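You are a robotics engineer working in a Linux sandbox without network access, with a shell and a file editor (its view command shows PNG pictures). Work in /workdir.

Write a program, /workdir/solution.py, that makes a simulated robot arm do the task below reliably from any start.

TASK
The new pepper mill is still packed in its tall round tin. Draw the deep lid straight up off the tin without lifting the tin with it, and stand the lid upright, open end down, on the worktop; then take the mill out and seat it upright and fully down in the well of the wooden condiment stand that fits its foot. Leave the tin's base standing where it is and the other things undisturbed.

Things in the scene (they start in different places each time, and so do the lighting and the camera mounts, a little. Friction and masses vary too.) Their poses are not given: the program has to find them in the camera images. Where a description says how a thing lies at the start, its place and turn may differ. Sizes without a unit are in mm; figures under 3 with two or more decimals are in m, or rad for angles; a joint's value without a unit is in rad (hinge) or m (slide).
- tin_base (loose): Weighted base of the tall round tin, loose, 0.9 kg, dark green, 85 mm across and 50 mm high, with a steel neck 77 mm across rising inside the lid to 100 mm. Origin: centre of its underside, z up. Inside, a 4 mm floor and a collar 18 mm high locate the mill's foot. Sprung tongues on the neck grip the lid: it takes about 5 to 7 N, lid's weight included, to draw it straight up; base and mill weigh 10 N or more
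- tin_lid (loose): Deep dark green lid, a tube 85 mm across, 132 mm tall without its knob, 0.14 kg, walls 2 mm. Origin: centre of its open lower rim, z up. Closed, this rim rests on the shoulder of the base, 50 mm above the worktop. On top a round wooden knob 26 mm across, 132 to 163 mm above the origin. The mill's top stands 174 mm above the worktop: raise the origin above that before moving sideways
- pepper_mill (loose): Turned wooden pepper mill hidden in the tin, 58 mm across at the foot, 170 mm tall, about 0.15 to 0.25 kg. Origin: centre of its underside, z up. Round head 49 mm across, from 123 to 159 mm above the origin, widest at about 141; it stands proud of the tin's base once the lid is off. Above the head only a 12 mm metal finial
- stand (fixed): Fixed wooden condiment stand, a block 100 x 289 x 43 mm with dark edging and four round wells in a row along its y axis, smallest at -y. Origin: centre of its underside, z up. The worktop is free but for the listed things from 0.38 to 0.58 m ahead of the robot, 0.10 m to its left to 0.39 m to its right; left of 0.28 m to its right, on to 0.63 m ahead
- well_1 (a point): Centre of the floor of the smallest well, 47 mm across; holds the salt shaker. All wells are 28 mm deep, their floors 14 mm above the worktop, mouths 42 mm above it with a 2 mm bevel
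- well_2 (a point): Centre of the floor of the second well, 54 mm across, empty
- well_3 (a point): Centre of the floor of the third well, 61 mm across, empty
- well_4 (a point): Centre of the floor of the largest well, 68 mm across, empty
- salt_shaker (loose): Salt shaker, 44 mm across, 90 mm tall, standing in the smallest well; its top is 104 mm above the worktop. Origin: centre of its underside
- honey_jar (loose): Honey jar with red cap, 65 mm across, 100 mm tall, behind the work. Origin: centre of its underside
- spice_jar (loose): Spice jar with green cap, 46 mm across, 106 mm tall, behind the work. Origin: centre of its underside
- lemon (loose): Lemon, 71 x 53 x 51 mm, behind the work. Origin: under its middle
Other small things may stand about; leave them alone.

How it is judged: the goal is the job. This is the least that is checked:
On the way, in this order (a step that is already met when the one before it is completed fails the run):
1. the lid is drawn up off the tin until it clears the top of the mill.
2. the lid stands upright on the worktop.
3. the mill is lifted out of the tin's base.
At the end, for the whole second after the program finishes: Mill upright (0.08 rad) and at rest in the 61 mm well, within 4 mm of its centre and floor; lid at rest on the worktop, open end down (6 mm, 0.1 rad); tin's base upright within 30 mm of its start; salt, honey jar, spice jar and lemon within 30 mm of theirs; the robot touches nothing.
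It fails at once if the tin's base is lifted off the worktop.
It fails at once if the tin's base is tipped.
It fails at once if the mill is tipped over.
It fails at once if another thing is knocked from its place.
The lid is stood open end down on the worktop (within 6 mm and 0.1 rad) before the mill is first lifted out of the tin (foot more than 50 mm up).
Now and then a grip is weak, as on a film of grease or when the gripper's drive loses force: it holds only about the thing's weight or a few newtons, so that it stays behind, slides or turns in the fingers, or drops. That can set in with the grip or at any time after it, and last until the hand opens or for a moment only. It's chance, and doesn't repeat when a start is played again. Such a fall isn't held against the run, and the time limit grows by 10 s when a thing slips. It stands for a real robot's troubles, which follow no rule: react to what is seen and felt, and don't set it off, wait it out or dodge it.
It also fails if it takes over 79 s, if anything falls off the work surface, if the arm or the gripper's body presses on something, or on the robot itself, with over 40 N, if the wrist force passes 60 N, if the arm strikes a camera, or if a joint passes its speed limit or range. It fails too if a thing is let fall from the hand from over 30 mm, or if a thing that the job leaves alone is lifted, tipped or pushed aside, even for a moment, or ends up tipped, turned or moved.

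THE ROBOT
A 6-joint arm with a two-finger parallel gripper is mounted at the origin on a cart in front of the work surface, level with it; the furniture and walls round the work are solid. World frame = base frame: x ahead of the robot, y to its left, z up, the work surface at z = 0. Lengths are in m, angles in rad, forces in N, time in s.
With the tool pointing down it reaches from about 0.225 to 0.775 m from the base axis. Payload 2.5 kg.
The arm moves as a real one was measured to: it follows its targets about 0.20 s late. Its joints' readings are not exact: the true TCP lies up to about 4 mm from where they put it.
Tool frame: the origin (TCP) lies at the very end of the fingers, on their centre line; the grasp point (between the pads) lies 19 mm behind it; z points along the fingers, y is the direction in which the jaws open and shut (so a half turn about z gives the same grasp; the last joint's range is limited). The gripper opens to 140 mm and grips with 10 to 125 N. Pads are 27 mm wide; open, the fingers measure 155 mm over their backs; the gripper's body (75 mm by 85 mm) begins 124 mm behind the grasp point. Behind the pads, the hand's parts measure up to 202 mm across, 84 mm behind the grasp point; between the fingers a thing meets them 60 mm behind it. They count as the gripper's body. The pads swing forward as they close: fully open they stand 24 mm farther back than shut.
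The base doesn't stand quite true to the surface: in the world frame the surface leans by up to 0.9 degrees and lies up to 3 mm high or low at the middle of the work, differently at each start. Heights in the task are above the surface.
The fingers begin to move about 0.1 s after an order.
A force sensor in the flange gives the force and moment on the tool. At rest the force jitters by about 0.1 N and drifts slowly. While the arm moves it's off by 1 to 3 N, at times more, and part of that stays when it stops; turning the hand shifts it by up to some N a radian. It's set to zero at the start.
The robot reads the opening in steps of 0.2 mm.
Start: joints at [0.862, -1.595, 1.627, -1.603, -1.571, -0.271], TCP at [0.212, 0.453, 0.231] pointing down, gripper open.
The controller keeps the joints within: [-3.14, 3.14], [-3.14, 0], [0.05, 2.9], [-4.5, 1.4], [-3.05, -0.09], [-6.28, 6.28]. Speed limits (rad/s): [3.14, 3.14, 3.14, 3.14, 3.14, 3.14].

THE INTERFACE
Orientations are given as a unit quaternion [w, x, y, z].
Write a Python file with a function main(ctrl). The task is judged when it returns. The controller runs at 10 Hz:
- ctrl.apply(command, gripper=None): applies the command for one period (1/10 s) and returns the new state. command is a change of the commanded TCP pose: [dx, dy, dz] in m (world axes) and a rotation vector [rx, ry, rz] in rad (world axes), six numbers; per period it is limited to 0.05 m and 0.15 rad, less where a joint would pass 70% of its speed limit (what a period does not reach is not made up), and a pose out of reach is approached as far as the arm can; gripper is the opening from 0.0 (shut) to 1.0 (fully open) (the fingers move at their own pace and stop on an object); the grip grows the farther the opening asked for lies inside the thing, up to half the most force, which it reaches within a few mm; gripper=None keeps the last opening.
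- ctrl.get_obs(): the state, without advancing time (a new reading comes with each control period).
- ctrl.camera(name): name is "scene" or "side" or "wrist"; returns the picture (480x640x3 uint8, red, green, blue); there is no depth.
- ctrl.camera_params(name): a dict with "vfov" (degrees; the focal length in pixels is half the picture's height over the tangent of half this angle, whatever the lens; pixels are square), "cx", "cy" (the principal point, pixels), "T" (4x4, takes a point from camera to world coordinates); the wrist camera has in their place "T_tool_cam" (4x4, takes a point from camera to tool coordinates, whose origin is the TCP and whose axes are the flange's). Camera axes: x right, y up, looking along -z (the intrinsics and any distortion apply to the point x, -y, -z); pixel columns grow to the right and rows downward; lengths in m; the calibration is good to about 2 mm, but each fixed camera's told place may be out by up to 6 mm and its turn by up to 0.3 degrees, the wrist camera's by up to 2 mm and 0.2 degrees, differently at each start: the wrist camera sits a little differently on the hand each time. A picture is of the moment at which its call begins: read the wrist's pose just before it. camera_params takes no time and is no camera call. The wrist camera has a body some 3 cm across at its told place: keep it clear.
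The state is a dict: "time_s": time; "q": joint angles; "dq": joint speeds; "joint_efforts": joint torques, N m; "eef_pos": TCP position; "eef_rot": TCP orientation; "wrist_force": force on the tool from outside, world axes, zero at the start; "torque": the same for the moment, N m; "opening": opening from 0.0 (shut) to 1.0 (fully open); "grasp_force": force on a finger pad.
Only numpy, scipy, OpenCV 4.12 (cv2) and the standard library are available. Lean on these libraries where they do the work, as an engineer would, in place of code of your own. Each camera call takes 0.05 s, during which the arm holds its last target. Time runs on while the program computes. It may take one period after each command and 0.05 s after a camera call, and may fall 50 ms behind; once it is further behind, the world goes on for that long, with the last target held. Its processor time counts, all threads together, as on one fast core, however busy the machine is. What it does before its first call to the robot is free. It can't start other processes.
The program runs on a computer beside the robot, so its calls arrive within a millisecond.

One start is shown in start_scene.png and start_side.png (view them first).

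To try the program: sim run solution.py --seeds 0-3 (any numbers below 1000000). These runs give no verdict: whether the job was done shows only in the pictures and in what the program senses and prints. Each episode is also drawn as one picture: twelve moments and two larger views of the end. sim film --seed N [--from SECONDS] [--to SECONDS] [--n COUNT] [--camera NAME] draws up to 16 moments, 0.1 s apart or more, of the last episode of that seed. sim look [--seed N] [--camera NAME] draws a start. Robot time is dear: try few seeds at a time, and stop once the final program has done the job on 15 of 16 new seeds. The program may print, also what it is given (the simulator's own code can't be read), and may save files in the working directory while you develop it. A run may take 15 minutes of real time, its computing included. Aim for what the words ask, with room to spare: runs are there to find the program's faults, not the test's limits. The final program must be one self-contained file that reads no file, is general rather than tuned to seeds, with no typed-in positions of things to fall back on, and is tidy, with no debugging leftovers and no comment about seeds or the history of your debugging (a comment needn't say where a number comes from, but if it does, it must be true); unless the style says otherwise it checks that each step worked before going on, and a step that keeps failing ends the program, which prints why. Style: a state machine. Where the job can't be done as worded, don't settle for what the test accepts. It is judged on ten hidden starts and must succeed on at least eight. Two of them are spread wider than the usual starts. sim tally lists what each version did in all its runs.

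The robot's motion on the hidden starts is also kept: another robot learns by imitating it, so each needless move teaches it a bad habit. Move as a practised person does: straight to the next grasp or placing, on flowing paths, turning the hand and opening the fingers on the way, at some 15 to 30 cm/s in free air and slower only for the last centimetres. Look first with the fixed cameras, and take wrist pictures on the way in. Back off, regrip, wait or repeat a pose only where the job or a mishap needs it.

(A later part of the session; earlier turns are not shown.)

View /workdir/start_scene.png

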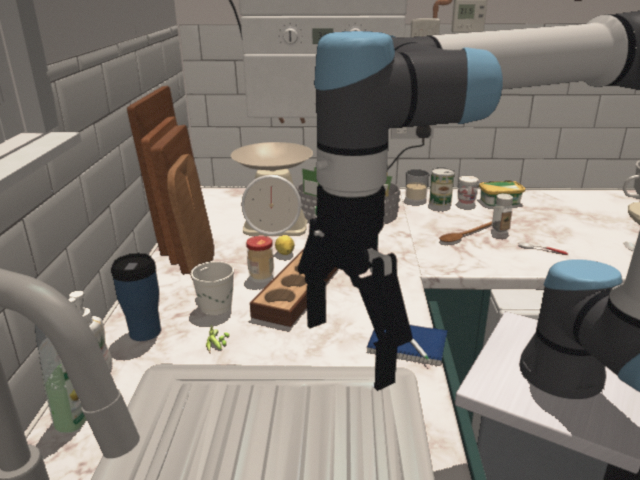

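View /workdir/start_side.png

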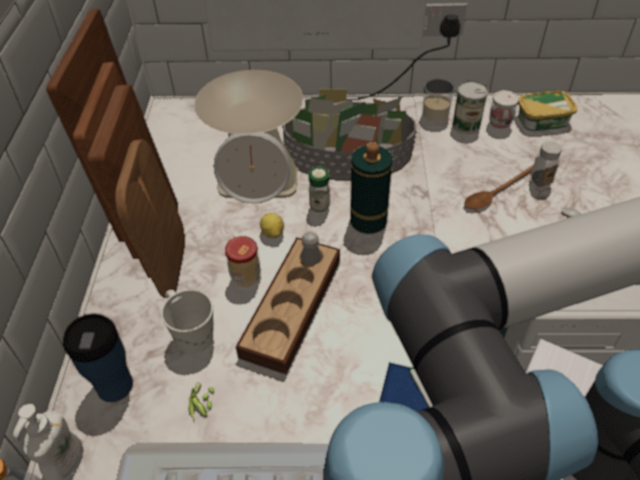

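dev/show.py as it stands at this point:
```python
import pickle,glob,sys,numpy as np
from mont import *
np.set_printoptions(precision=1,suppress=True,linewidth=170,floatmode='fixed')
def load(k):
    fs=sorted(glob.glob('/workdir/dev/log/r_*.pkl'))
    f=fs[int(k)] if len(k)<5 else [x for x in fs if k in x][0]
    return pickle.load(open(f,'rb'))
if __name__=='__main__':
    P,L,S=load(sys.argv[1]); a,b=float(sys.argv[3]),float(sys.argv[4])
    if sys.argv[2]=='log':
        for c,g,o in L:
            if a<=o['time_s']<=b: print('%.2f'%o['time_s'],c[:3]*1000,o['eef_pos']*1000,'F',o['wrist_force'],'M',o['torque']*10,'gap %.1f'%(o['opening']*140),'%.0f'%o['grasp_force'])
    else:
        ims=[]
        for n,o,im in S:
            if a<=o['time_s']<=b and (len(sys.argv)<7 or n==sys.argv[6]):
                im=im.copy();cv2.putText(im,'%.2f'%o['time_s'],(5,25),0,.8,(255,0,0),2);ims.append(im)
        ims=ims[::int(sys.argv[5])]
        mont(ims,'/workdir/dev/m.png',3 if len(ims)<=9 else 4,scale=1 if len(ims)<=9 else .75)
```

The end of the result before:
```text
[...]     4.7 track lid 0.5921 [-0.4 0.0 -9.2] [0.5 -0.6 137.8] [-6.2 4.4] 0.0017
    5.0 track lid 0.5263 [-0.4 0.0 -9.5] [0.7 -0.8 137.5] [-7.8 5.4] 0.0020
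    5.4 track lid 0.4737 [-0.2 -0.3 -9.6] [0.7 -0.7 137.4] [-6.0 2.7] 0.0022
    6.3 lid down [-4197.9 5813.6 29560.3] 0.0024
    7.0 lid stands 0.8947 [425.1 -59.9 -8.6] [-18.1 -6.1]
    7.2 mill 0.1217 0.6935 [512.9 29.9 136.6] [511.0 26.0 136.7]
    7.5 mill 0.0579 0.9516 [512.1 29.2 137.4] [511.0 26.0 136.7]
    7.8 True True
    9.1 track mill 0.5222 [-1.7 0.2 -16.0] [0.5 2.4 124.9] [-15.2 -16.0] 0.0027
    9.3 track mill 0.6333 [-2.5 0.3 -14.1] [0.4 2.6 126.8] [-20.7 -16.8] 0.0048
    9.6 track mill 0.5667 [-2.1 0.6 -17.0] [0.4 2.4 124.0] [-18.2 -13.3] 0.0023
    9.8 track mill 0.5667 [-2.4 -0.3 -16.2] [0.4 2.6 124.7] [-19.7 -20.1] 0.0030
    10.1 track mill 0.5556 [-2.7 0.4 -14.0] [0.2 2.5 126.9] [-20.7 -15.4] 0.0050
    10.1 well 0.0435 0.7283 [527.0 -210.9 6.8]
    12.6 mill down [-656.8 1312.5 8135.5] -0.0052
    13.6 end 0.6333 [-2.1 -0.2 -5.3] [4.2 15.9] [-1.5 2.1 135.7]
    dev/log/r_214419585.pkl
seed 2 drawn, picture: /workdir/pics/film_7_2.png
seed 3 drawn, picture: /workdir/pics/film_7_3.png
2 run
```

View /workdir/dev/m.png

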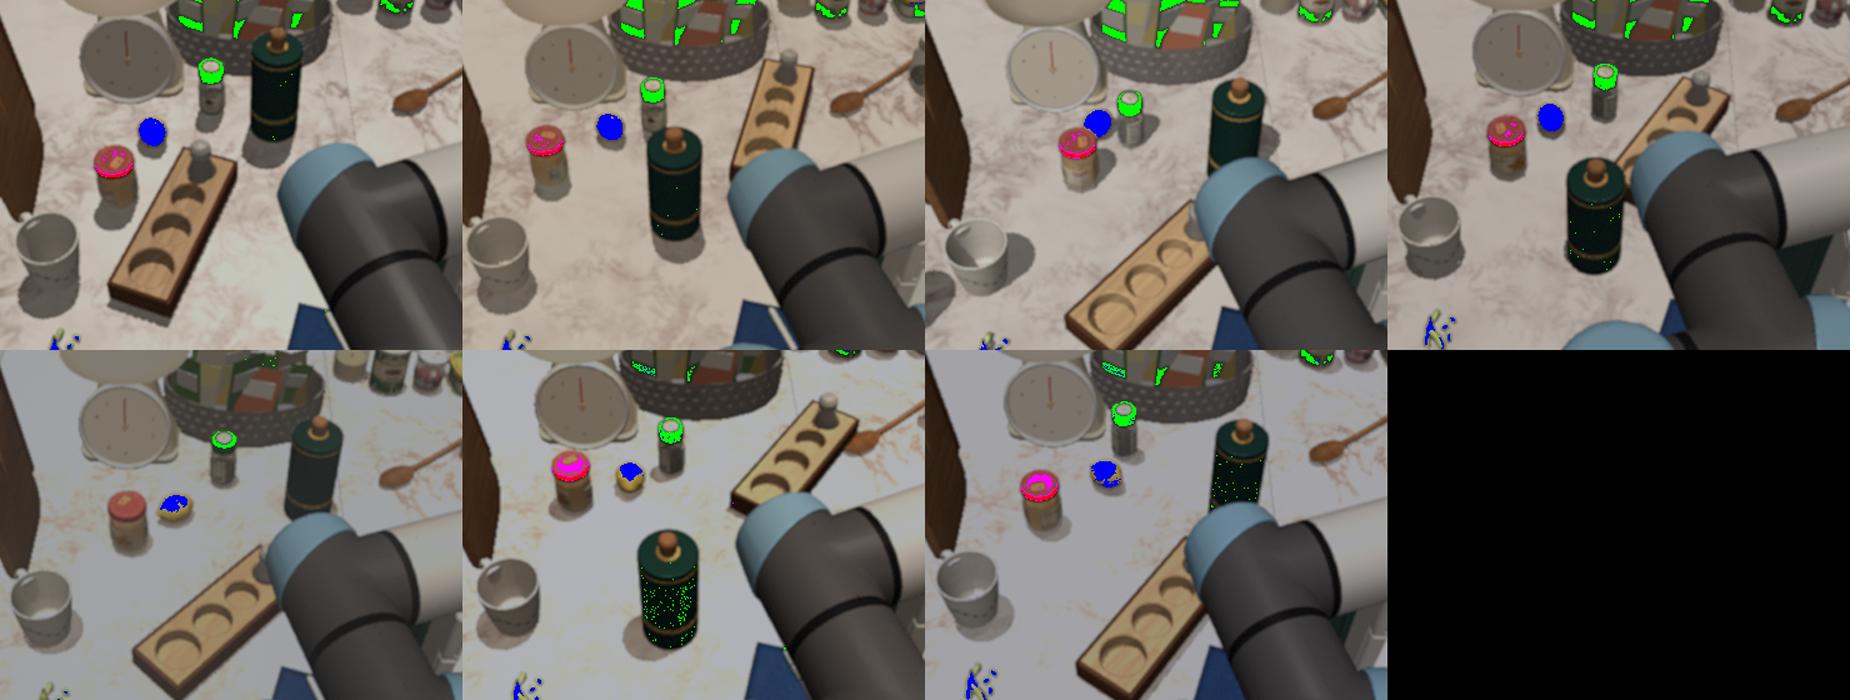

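```bash
cd /workdir/dev; python3 show.py 4434929 log 2.7 13 | cut -c1-140; python3 show.py 4434929 im 2 14 1 wrist
```

View /workdir/dev/m.png

```text
2.70 [ 467.0 -193.5  270.8] [ 446.5 -131.4  286.2] F [-2.8 -0.8  0.9] M [ 0.9  0.3 -0.3] gap 70.0 0
2.80 [ 473.7 -212.0  251.3] [ 457.0 -160.6  279.0] F [-2.4 -1.7 -0.0] M [-0.9 -0.7 -0.3] gap 70.0 0
2.95 [ 476.0 -219.9  211.5] [ 468.5 -194.5  258.5] F [-1.9 -2.5  2.3] M [-1.4 -0.7 -0.2] gap 70.0 0
3.05 [ 475.8 -220.5  191.9] [ 472.6 -206.9  236.0] F [-1.6 -2.9  0.4] M [-1.5 -0.9 -0.3] gap 70.0 0
3.15 [ 475.7 -220.7  180.8] [ 474.1 -212.9  212.2] F [-1.2 -2.0 -0.3] M [-0.8 -0.5 -0.3] gap 52.3 0
3.25 [ 475.6 -221.0  177.5] [ 474.4 -215.4  194.9] F [-2.1 -1.8 -0.8] M [-0.4 -0.4 -0.4] gap 51.9 0
3.40 [ 475.6 -221.0  177.5] [ 474.3 -216.6  182.0] F [-1.9 -1.4 -0.4] M [-0.2 -0.3 -0.2] gap 51.9 0
3.50 [ 475.6 -221.0  177.5] [ 475.5 -216.7  181.2] F [-5.9  7.4 38.7] M [40.3 13.1  0.2] gap 42.4 19
3.60 [ 475.6 -221.0  177.5] [ 475.9 -216.7  181.5] F [-9.3 10.8 53.4] M [59.3 25.2  0.5] gap 37.6 39
3.70 [ 475.6 -221.0  177.5] [ 476.1 -217.4  181.7] F [-8.2  7.0 54.6] M [45.7 20.7  0.5] gap 31.4 42
3.80 [ 475.6 -221.0  177.5] [ 476.2 -218.0  181.9] F [-8.7  2.9 57.4] M [35.9 22.5  0.2] gap 26.3 55
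3.90 [ 475.6 -221.0  177.5] [ 476.2 -218.0  181.9] F [-8.8  3.0 57.6] M [36.7 22.7  0.2] gap 26.3 56
4.00 [ 475.6 -221.0  182.0] [ 476.2 -218.5  182.2] F [-8.0  0.2 46.7] M [17.3 17.2  0.1] gap 23.1 74
4.10 [ 475.6 -221.0  189.8] [ 475.6 -218.0  182.8] F [ 0.1 -3.1 14.1] M [-1.0 -9.5 -0.9] gap 23.1 65
4.20 [ 475.6 -221.0  198.8] [ 474.5 -217.2  185.3] F [-0.2 -2.4 -3.4] M [-5.5 -9.6 -0.3] gap 22.9 62
4.35 [ 475.6 -221.0  211.8] [ 474.5 -217.2  194.9] F [-0.3 -2.3 -3.7] M [-4.7 -8.2 -0.3] gap 22.9 62
4.45 [ 475.6 -221.0  220.3] [ 474.5 -217.2  203.2] F [-0.2 -1.7 -3.0] M [-4.4 -7.9 -0.2] gap 22.9 62
4.55 [ 475.6 -221.0  228.9] [ 474.6 -217.2  212.4] F [-0.4 -2.1 -3.0] M [-4.0 -7.2 -0.3] gap 22.9 62
4.70 [ 475.6 -221.0  245.5] [ 474.6 -217.3  224.6] F [-0.7 -2.3 -1.9] M [-2.5 -6.5 -0.3] gap 22.9 62
4.80 [ 475.6 -221.0  265.5] [ 474.4 -217.1  235.3] F [-1.9 -0.9 -2.6] M [ 0.2 -0.2 -0.4] gap 22.9 62
4.90 [ 475.6 -221.0  291.0] [ 474.5 -217.2  251.2] F [-2.2 -1.5 -2.7] M [ 0.1 -0.4 -0.3] gap 22.9 62
5.05 [ 476.1 -222.1  317.8] [ 474.8 -217.5  279.4] F [-2.7 -1.2 -2.4] M [ 0.3 -0.2 -0.3] gap 22.9 62
5.15 [ 480.9 -233.4  328.8] [ 475.3 -218.6  298.6] F [-2.8 -1.0 -1.3] M [ 1.4  0.2 -0.2] gap 22.9 62
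5.25 [ 490.2 -255.2  334.8] [ 478.0 -224.5  315.5] F [-2.2  0.4 -0.7] M [ 2.2  0.7 -0.2] gap 22.9 62
5.40 [ 506.6 -293.6  335.9] [ 486.3 -243.9  329.8] F [-3.2  1.6 -0.9] M [ 3.1  1.1 -0.2] gap 22.9 62
5.50 [ 516.7 -317.2  327.1] [ 496.1 -266.0  333.8] F [-3.2 -0.9 -0.5] M [ 0.4 -0.2 -0.3] gap 22.9 62
5.60 [ 523.8 -334.0  307.7] [ 506.8 -291.0  330.7] F [-1.9 -0.9  0.4] M [-1.1 -0.8 -0.3] gap 22.9 62
5.75 [ 528.4 -344.8  268.4] [ 518.3 -319.1  313.6] F [-1.7 -2.1  0.7] M [-0.9 -0.6 -0.3] gap 22.9 62
5.85 [ 528.7 -345.8  240.7] [ 523.6 -331.2  291.8] F [-1.9 -2.7 -0.4] M [-1.5 -1.0 -0.3] gap 22.9 62
5.95 [ 528.7 -345.8  212.9] [ 526.3 -338.0  264.4] F [-2.1 -1.9 -1.7] M [-1.1 -0.8 -0.1] gap 22.9 62
6.10 [ 528.7 -345.8  171.5] [ 527.7 -341.5  226.6] F [-2.3 -1.2 -0.1] M [-0.3 -0.2 -0.3] gap 22.9 62
6.20 [ 528.7 -345.9  150.4] [ 528.2 -342.5  199.2] F [-1.3 -1.0 -2.0] M [-0.4 -0.2 -0.2] gap 22.9 62
6.30 [ 528.7 -345.9  137.3] [ 527.9 -342.5  172.6] F [-1.3 -1.6 -2.6] M [-0.4 -0.1 -0.3] gap 22.9 62
6.40 [ 528.6 -345.9  132.2] [ 527.6 -342.2  152.9] F [-2.5 -1.6 -2.6] M [-0.4 -0.1 -0.3] gap 22.9 62
6.50 [ 528.6 -345.9  131.0] [ 527.4 -342.0  140.9] F [-2.2 -1.8 -2.3] M [-0.4 -0.0 -0.3] gap 22.9 62
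6.60 [ 528.6 -345.9  129.8] [ 527.3 -341.9  134.8] F [-2.4 -1.8 -1.9] M [-0.3 -0.1 -0.3] gap 22.9 62
6.70 [ 528.6 -345.9  128.6] [ 527.4 -342.0  132.0] F [-4.0  1.2 11.2] M [ 7.4  6.8 -0.2] gap 22.9 65
6.80 [ 528.6 -345.9  132.7] [ 527.8 -342.3  131.9] F [-5.2  2.2 20.6] M [14.9 14.1  0.0] gap 22.9 68
6.90 [ 528.6 -345.9  132.7] [ 527.7 -342.2  132.2] F [-1.8 -0.8  5.0] M [ 1.1  1.0 -0.2] gap 22.9 64
7.00 [ 528.6 -345.9  132.7] [ 527.4 -342.0  132.1] F [-1.8 -1.2  0.1] M [-0.3 -0.0 -0.4] gap 45.4 0
7.10 [ 528.6 -345.9  136.8] [ 527.3 -341.9  132.6] F [-2.2 -1.3 -0.0] M [-0.3 -0.0 -0.2] gap 70.2 0
7.20 [ 528.6 -345.9  148.9] [ 527.3 -341.8  135.0] F [-2.2 -1.4 -0.7] M [-0.2 -0.0 -0.3] gap 75.0 0
7.30 [ 528.6 -345.8  167.8] [ 527.3 -341.9  142.1] F [-1.7 -1.4 -1.0] M [-0.2  0.0 -0.2] gap 75.0 0
7.40 [ 525.9 -339.3  182.8] [ 527.2 -341.7  155.0] F [-2.1 -1.8 -0.5] M [-0.8 -0.4 -0.4] gap 75.0 0
7.55 [ 512.9 -308.2  195.0] [ 525.1 -336.4  174.7] F [-1.1 -3.6  0.2] M [-3.0 -1.3 -0.3] gap 75.0 0
7.65 [ 502.1 -282.5  196.5] [ 518.8 -321.0  185.0] F [-1.7 -3.0  0.5] M [-1.5 -0.7 -0.3] gap 75.0 0
7.80 [ 486.2 -244.5  189.9] [ 506.4 -290.4  193.8] F [-1.9 -2.9  1.2] M [-1.9 -0.7 -0.3] gap 75.0 0
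7.90 [ 478.9 -227.3  176.1] [ 496.3 -265.8  192.4] F [-3.3 -1.9  1.0] M [ 0.6  0.0 -0.3] gap 75.0 0
8.05 [ 476.1 -220.6  143.5] [ 483.7 -235.8  180.7] F [-2.4 -0.1  2.5] M [ 1.3  0.4 -0.3] gap 75.0 0
8.15 [ 476.1 -220.6  126.7] [ 479.3 -225.6  163.0] F [-2.0 -1.3  0.6] M [ 1.1  0.2 -0.3] gap 75.0 0
8.30 [ 476.3 -220.2  116.8] [ 476.0 -218.8  137.2] F [-2.3 -0.6 -0.3] M [ 0.3 -0.1 -0.3] gap 75.0 0
8.40 [ 476.4 -219.8  116.7] [ 475.4 -217.2  126.4] F [-1.7 -1.2 -0.7] M [ 0.0 -0.2 -0.3] gap 75.0 0
8.50 [ 476.4 -219.8  116.7] [ 475.1 -216.4  120.4] F [-1.8 -1.6 -0.5] M [ 0.1 -0.1 -0.3] gap 75.0 0
8.60 [ 476.4 -219.8  116.7] [ 475.1 -216.0  118.1] F [-1.9 -1.5 -0.2] M [-0.1 -0.3 -0.3] gap 75.0 0
8.70 [ 476.4 -219.8  116.7] [ 475.1 -215.9  117.2] F [-2.0 -1.6  0.2] M [-0.0 -0.4 -0.2] gap 59.3 0
8.80 [ 476.4 -219.8  116.7] [ 475.1 -215.9  116.9] F [-2.0 -2.2  0.4] M [-2.4 -0.3 -0.2] gap 52.9 0
8.90 [ 476.4 -219.8  116.7] [ 475.2 -216.0  116.9] F [-1.8 -1.8  1.8] M [-1.3 -0.3 -0.3] gap 47.4 10
9.00 [ 476.4 -219.8  116.7] [ 475.4 -216.1  117.2] F [-2.0 -1.4  6.5] M [ 1.6  0.9 -0.3] gap 45.0 61
9.10 [ 476.4 -219.8  120.9] [ 475.3 -216.0  117.3] F [-1.9 -1.5  1.8] M [-0.0  0.1 -0.4] gap 44.8 61
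9.20 [ 476.4 -219.8  132.9] [ 474.9 -216.0  119.1] F [-1.9 -3.0 -4.3] M [-8.4 -0.3 -0.3] gap 44.8 62
9.30 [ 476.4 -219.8  153.0] [ 474.9 -216.0  126.1] F [-1.9 -3.3 -4.3] M [-8.6 -0.4 -0.1] gap 44.8 62
9.40 [ 476.4 -219.8  180.0] [ 475.1 -215.9  139.9] F [-1.8 -0.7 -3.4] M [ 0.8 -0.6 -0.3] gap 44.8 62
9.50 [ 476.4 -219.8  205.7] [ 475.4 -216.1  160.4] F [-1.9 -1.9 -3.5] M [ 0.1 -0.4 -0.4] gap 44.8 62
9.60 [ 476.4 -219.5  223.8] [ 475.7 -216.4  184.0] F [-1.5 -2.4 -2.4] M [-0.1 -0.4 -0.4] gap 44.8 62
9.75 [ 476.7 -201.1  241.1] [ 475.7 -215.2  212.6] F [-1.8 -3.2 -2.2] M [-2.6 -0.1 -0.2] gap 44.8 62
9.85 [ 477.0 -175.4  246.5] [ 475.7 -206.2  227.0] F [-1.9 -3.1 -1.8] M [-2.7 -0.2 -0.3] gap 44.8 62
10.00 [ 477.6 -133.4  247.4] [ 476.2 -181.2  241.1] F [-2.8 -3.3 -0.7] M [-3.7 -0.0 -0.2] gap 44.8 62
10.10 [ 478.0 -105.4  247.3] [ 476.9 -155.5  244.7] F [-1.6 -2.4 -2.0] M [-0.6 -0.4 -0.3] gap 44.8 62
10.25 [478.6 -63.3 247.1] [ 477.5 -116.1  246.7] F [-2.1 -3.9 -1.9] M [-2.4 -0.1 -0.4] gap 44.8 62
10.35 [479.0 -35.2 246.9] [478.1 -87.3 246.8] F [-2.0 -1.9 -2.4] M [ 0.0 -0.5 -0.3] gap 44.8 62
10.50 [479.6   6.9 247.2] [478.4 -46.4 246.9] F [-2.4 -2.6 -1.7] M [-2.0  0.1 -0.3] gap 44.8 62
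10.60 [480.0  34.4 242.5] [479.1 -17.5 246.7] F [-2.2 -1.4 -1.7] M [ 0.4 -0.2 -0.2] gap 44.8 62
10.75 [479.8  65.0 219.2] [479.6  22.6 242.8] F [-1.7 -1.5 -0.5] M [-0.2  0.2 -0.2] gap 44.8 62
10.85 [479.6  72.2 196.0] [479.8  45.7 231.3] F [-2.2 -0.6 -0.6] M [ 2.8  0.2 -0.2] gap 44.8 62
11.00 [479.2  71.6 171.7] [479.0  67.7 206.2] F [-2.0 -0.2 -1.5] M [ 2.7  0.3 -0.3] gap 44.8 62
11.10 [478.8  70.6 167.2] [478.7  72.6 189.1] F [-2.8 -0.6 -2.9] M [ 1.6  0.3 -0.2] gap 44.8 62
11.20 [478.8  70.6 166.0] [477.8  74.1 176.5] F [-2.0 -0.9 -2.4] M [ 0.9  0.4 -0.3] gap 44.8 62
11.30 [478.8  70.6 164.8] [477.5  74.4 170.0] F [-2.2 -1.1 -2.1] M [ 0.6  0.4 -0.3] gap 44.8 62
11.40 [478.8  70.6 163.6] [477.5  74.5 166.9] F [-1.9 -1.4 -1.8] M [ 0.4  0.3 -0.2] gap 44.8 62
11.50 [478.8  70.6 162.4] [477.4  74.6 164.9] F [-2.2 -1.7 -2.0] M [ 0.5  0.3 -0.3] gap 44.8 62
11.60 [478.8  70.6 161.2] [477.4  74.6 163.4] F [-2.2 -1.2 -2.1] M [ 0.6  0.3 -0.3] gap 44.8 62
11.70 [478.8  70.6 160.0] [477.4  74.6 162.1] F [-2.0 -1.3 -1.9] M [ 0.4  0.3 -0.3] gap 44.8 62
11.80 [478.8  70.6 158.8] [477.3  74.6 160.8] F [-2.1 -1.1 -1.6] M [ 0.5  0.3 -0.2] gap 44.8 62
11.90 [478.8  70.6 157.6] [477.4  74.6 159.7] F [-2.0 -1.4 -1.6] M [ 0.5  0.3 -0.2] gap 44.8 62
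12.00 [478.8  70.6 153.6] [477.5  74.5 158.4] F [-1.8 -1.7  3.5] M [-0.1  0.1 -0.2] gap 44.8 62
12.10 [478.8  70.6 159.1] [478.1  74.4 157.2] F [-1.4 -2.5  8.6] M [-2.6 -1.9 -0.3] gap 44.8 64
12.20 [478.8  70.6 159.1] [477.7  74.4 157.5] F [-1.8 -1.7  0.2] M [-0.4 -0.8 -0.3] gap 44.8 63
12.30 [478.8  70.6 159.1] [477.5  74.5 158.2] F [-1.7 -1.2 -0.4] M [-1.1  0.0 -0.4] gap 67.1 1
12.40 [478.8  70.6 163.3] [477.5  74.6 159.0] F [-1.9 -1.3 -0.1] M [ 0.3  0.1 -0.2] gap 75.0 0
12.50 [478.8  70.6 175.3] [477.4  74.6 161.4] F [-1.8 -2.0 -1.1] M [ 0.5  0.3 -0.2] gap 75.0 0
12.60 [478.8  70.6 195.4] [477.4  74.6 168.6] F [-2.4 -1.8 -1.6] M [ 0.4  0.1 -0.3] gap 75.0 0
12.70 [478.8  70.6 216.2] [477.6  74.5 182.2] F [-1.9 -2.0 -0.2] M [ 0.4  0.1 -0.3] gap 75.0 0
12.80 [478.8  70.6 229.0] [478.0  74.5 199.7] F [-1.8 -0.8  0.3] M [ 0.4  0.2 -0.3] gap 75.0 0
12.90 [478.8  70.6 233.7] [478.1  74.5 215.4] F [-2.2 -1.0  0.5] M [ 0.3  0.1 -0.3] gap 75.0 0
13.00 [478.8  70.6 234.1] [477.9  74.5 225.7] F [-1.9 -1.5  0.4] M [ 0.2  0.2 -0.2] gap 75.0 0
```

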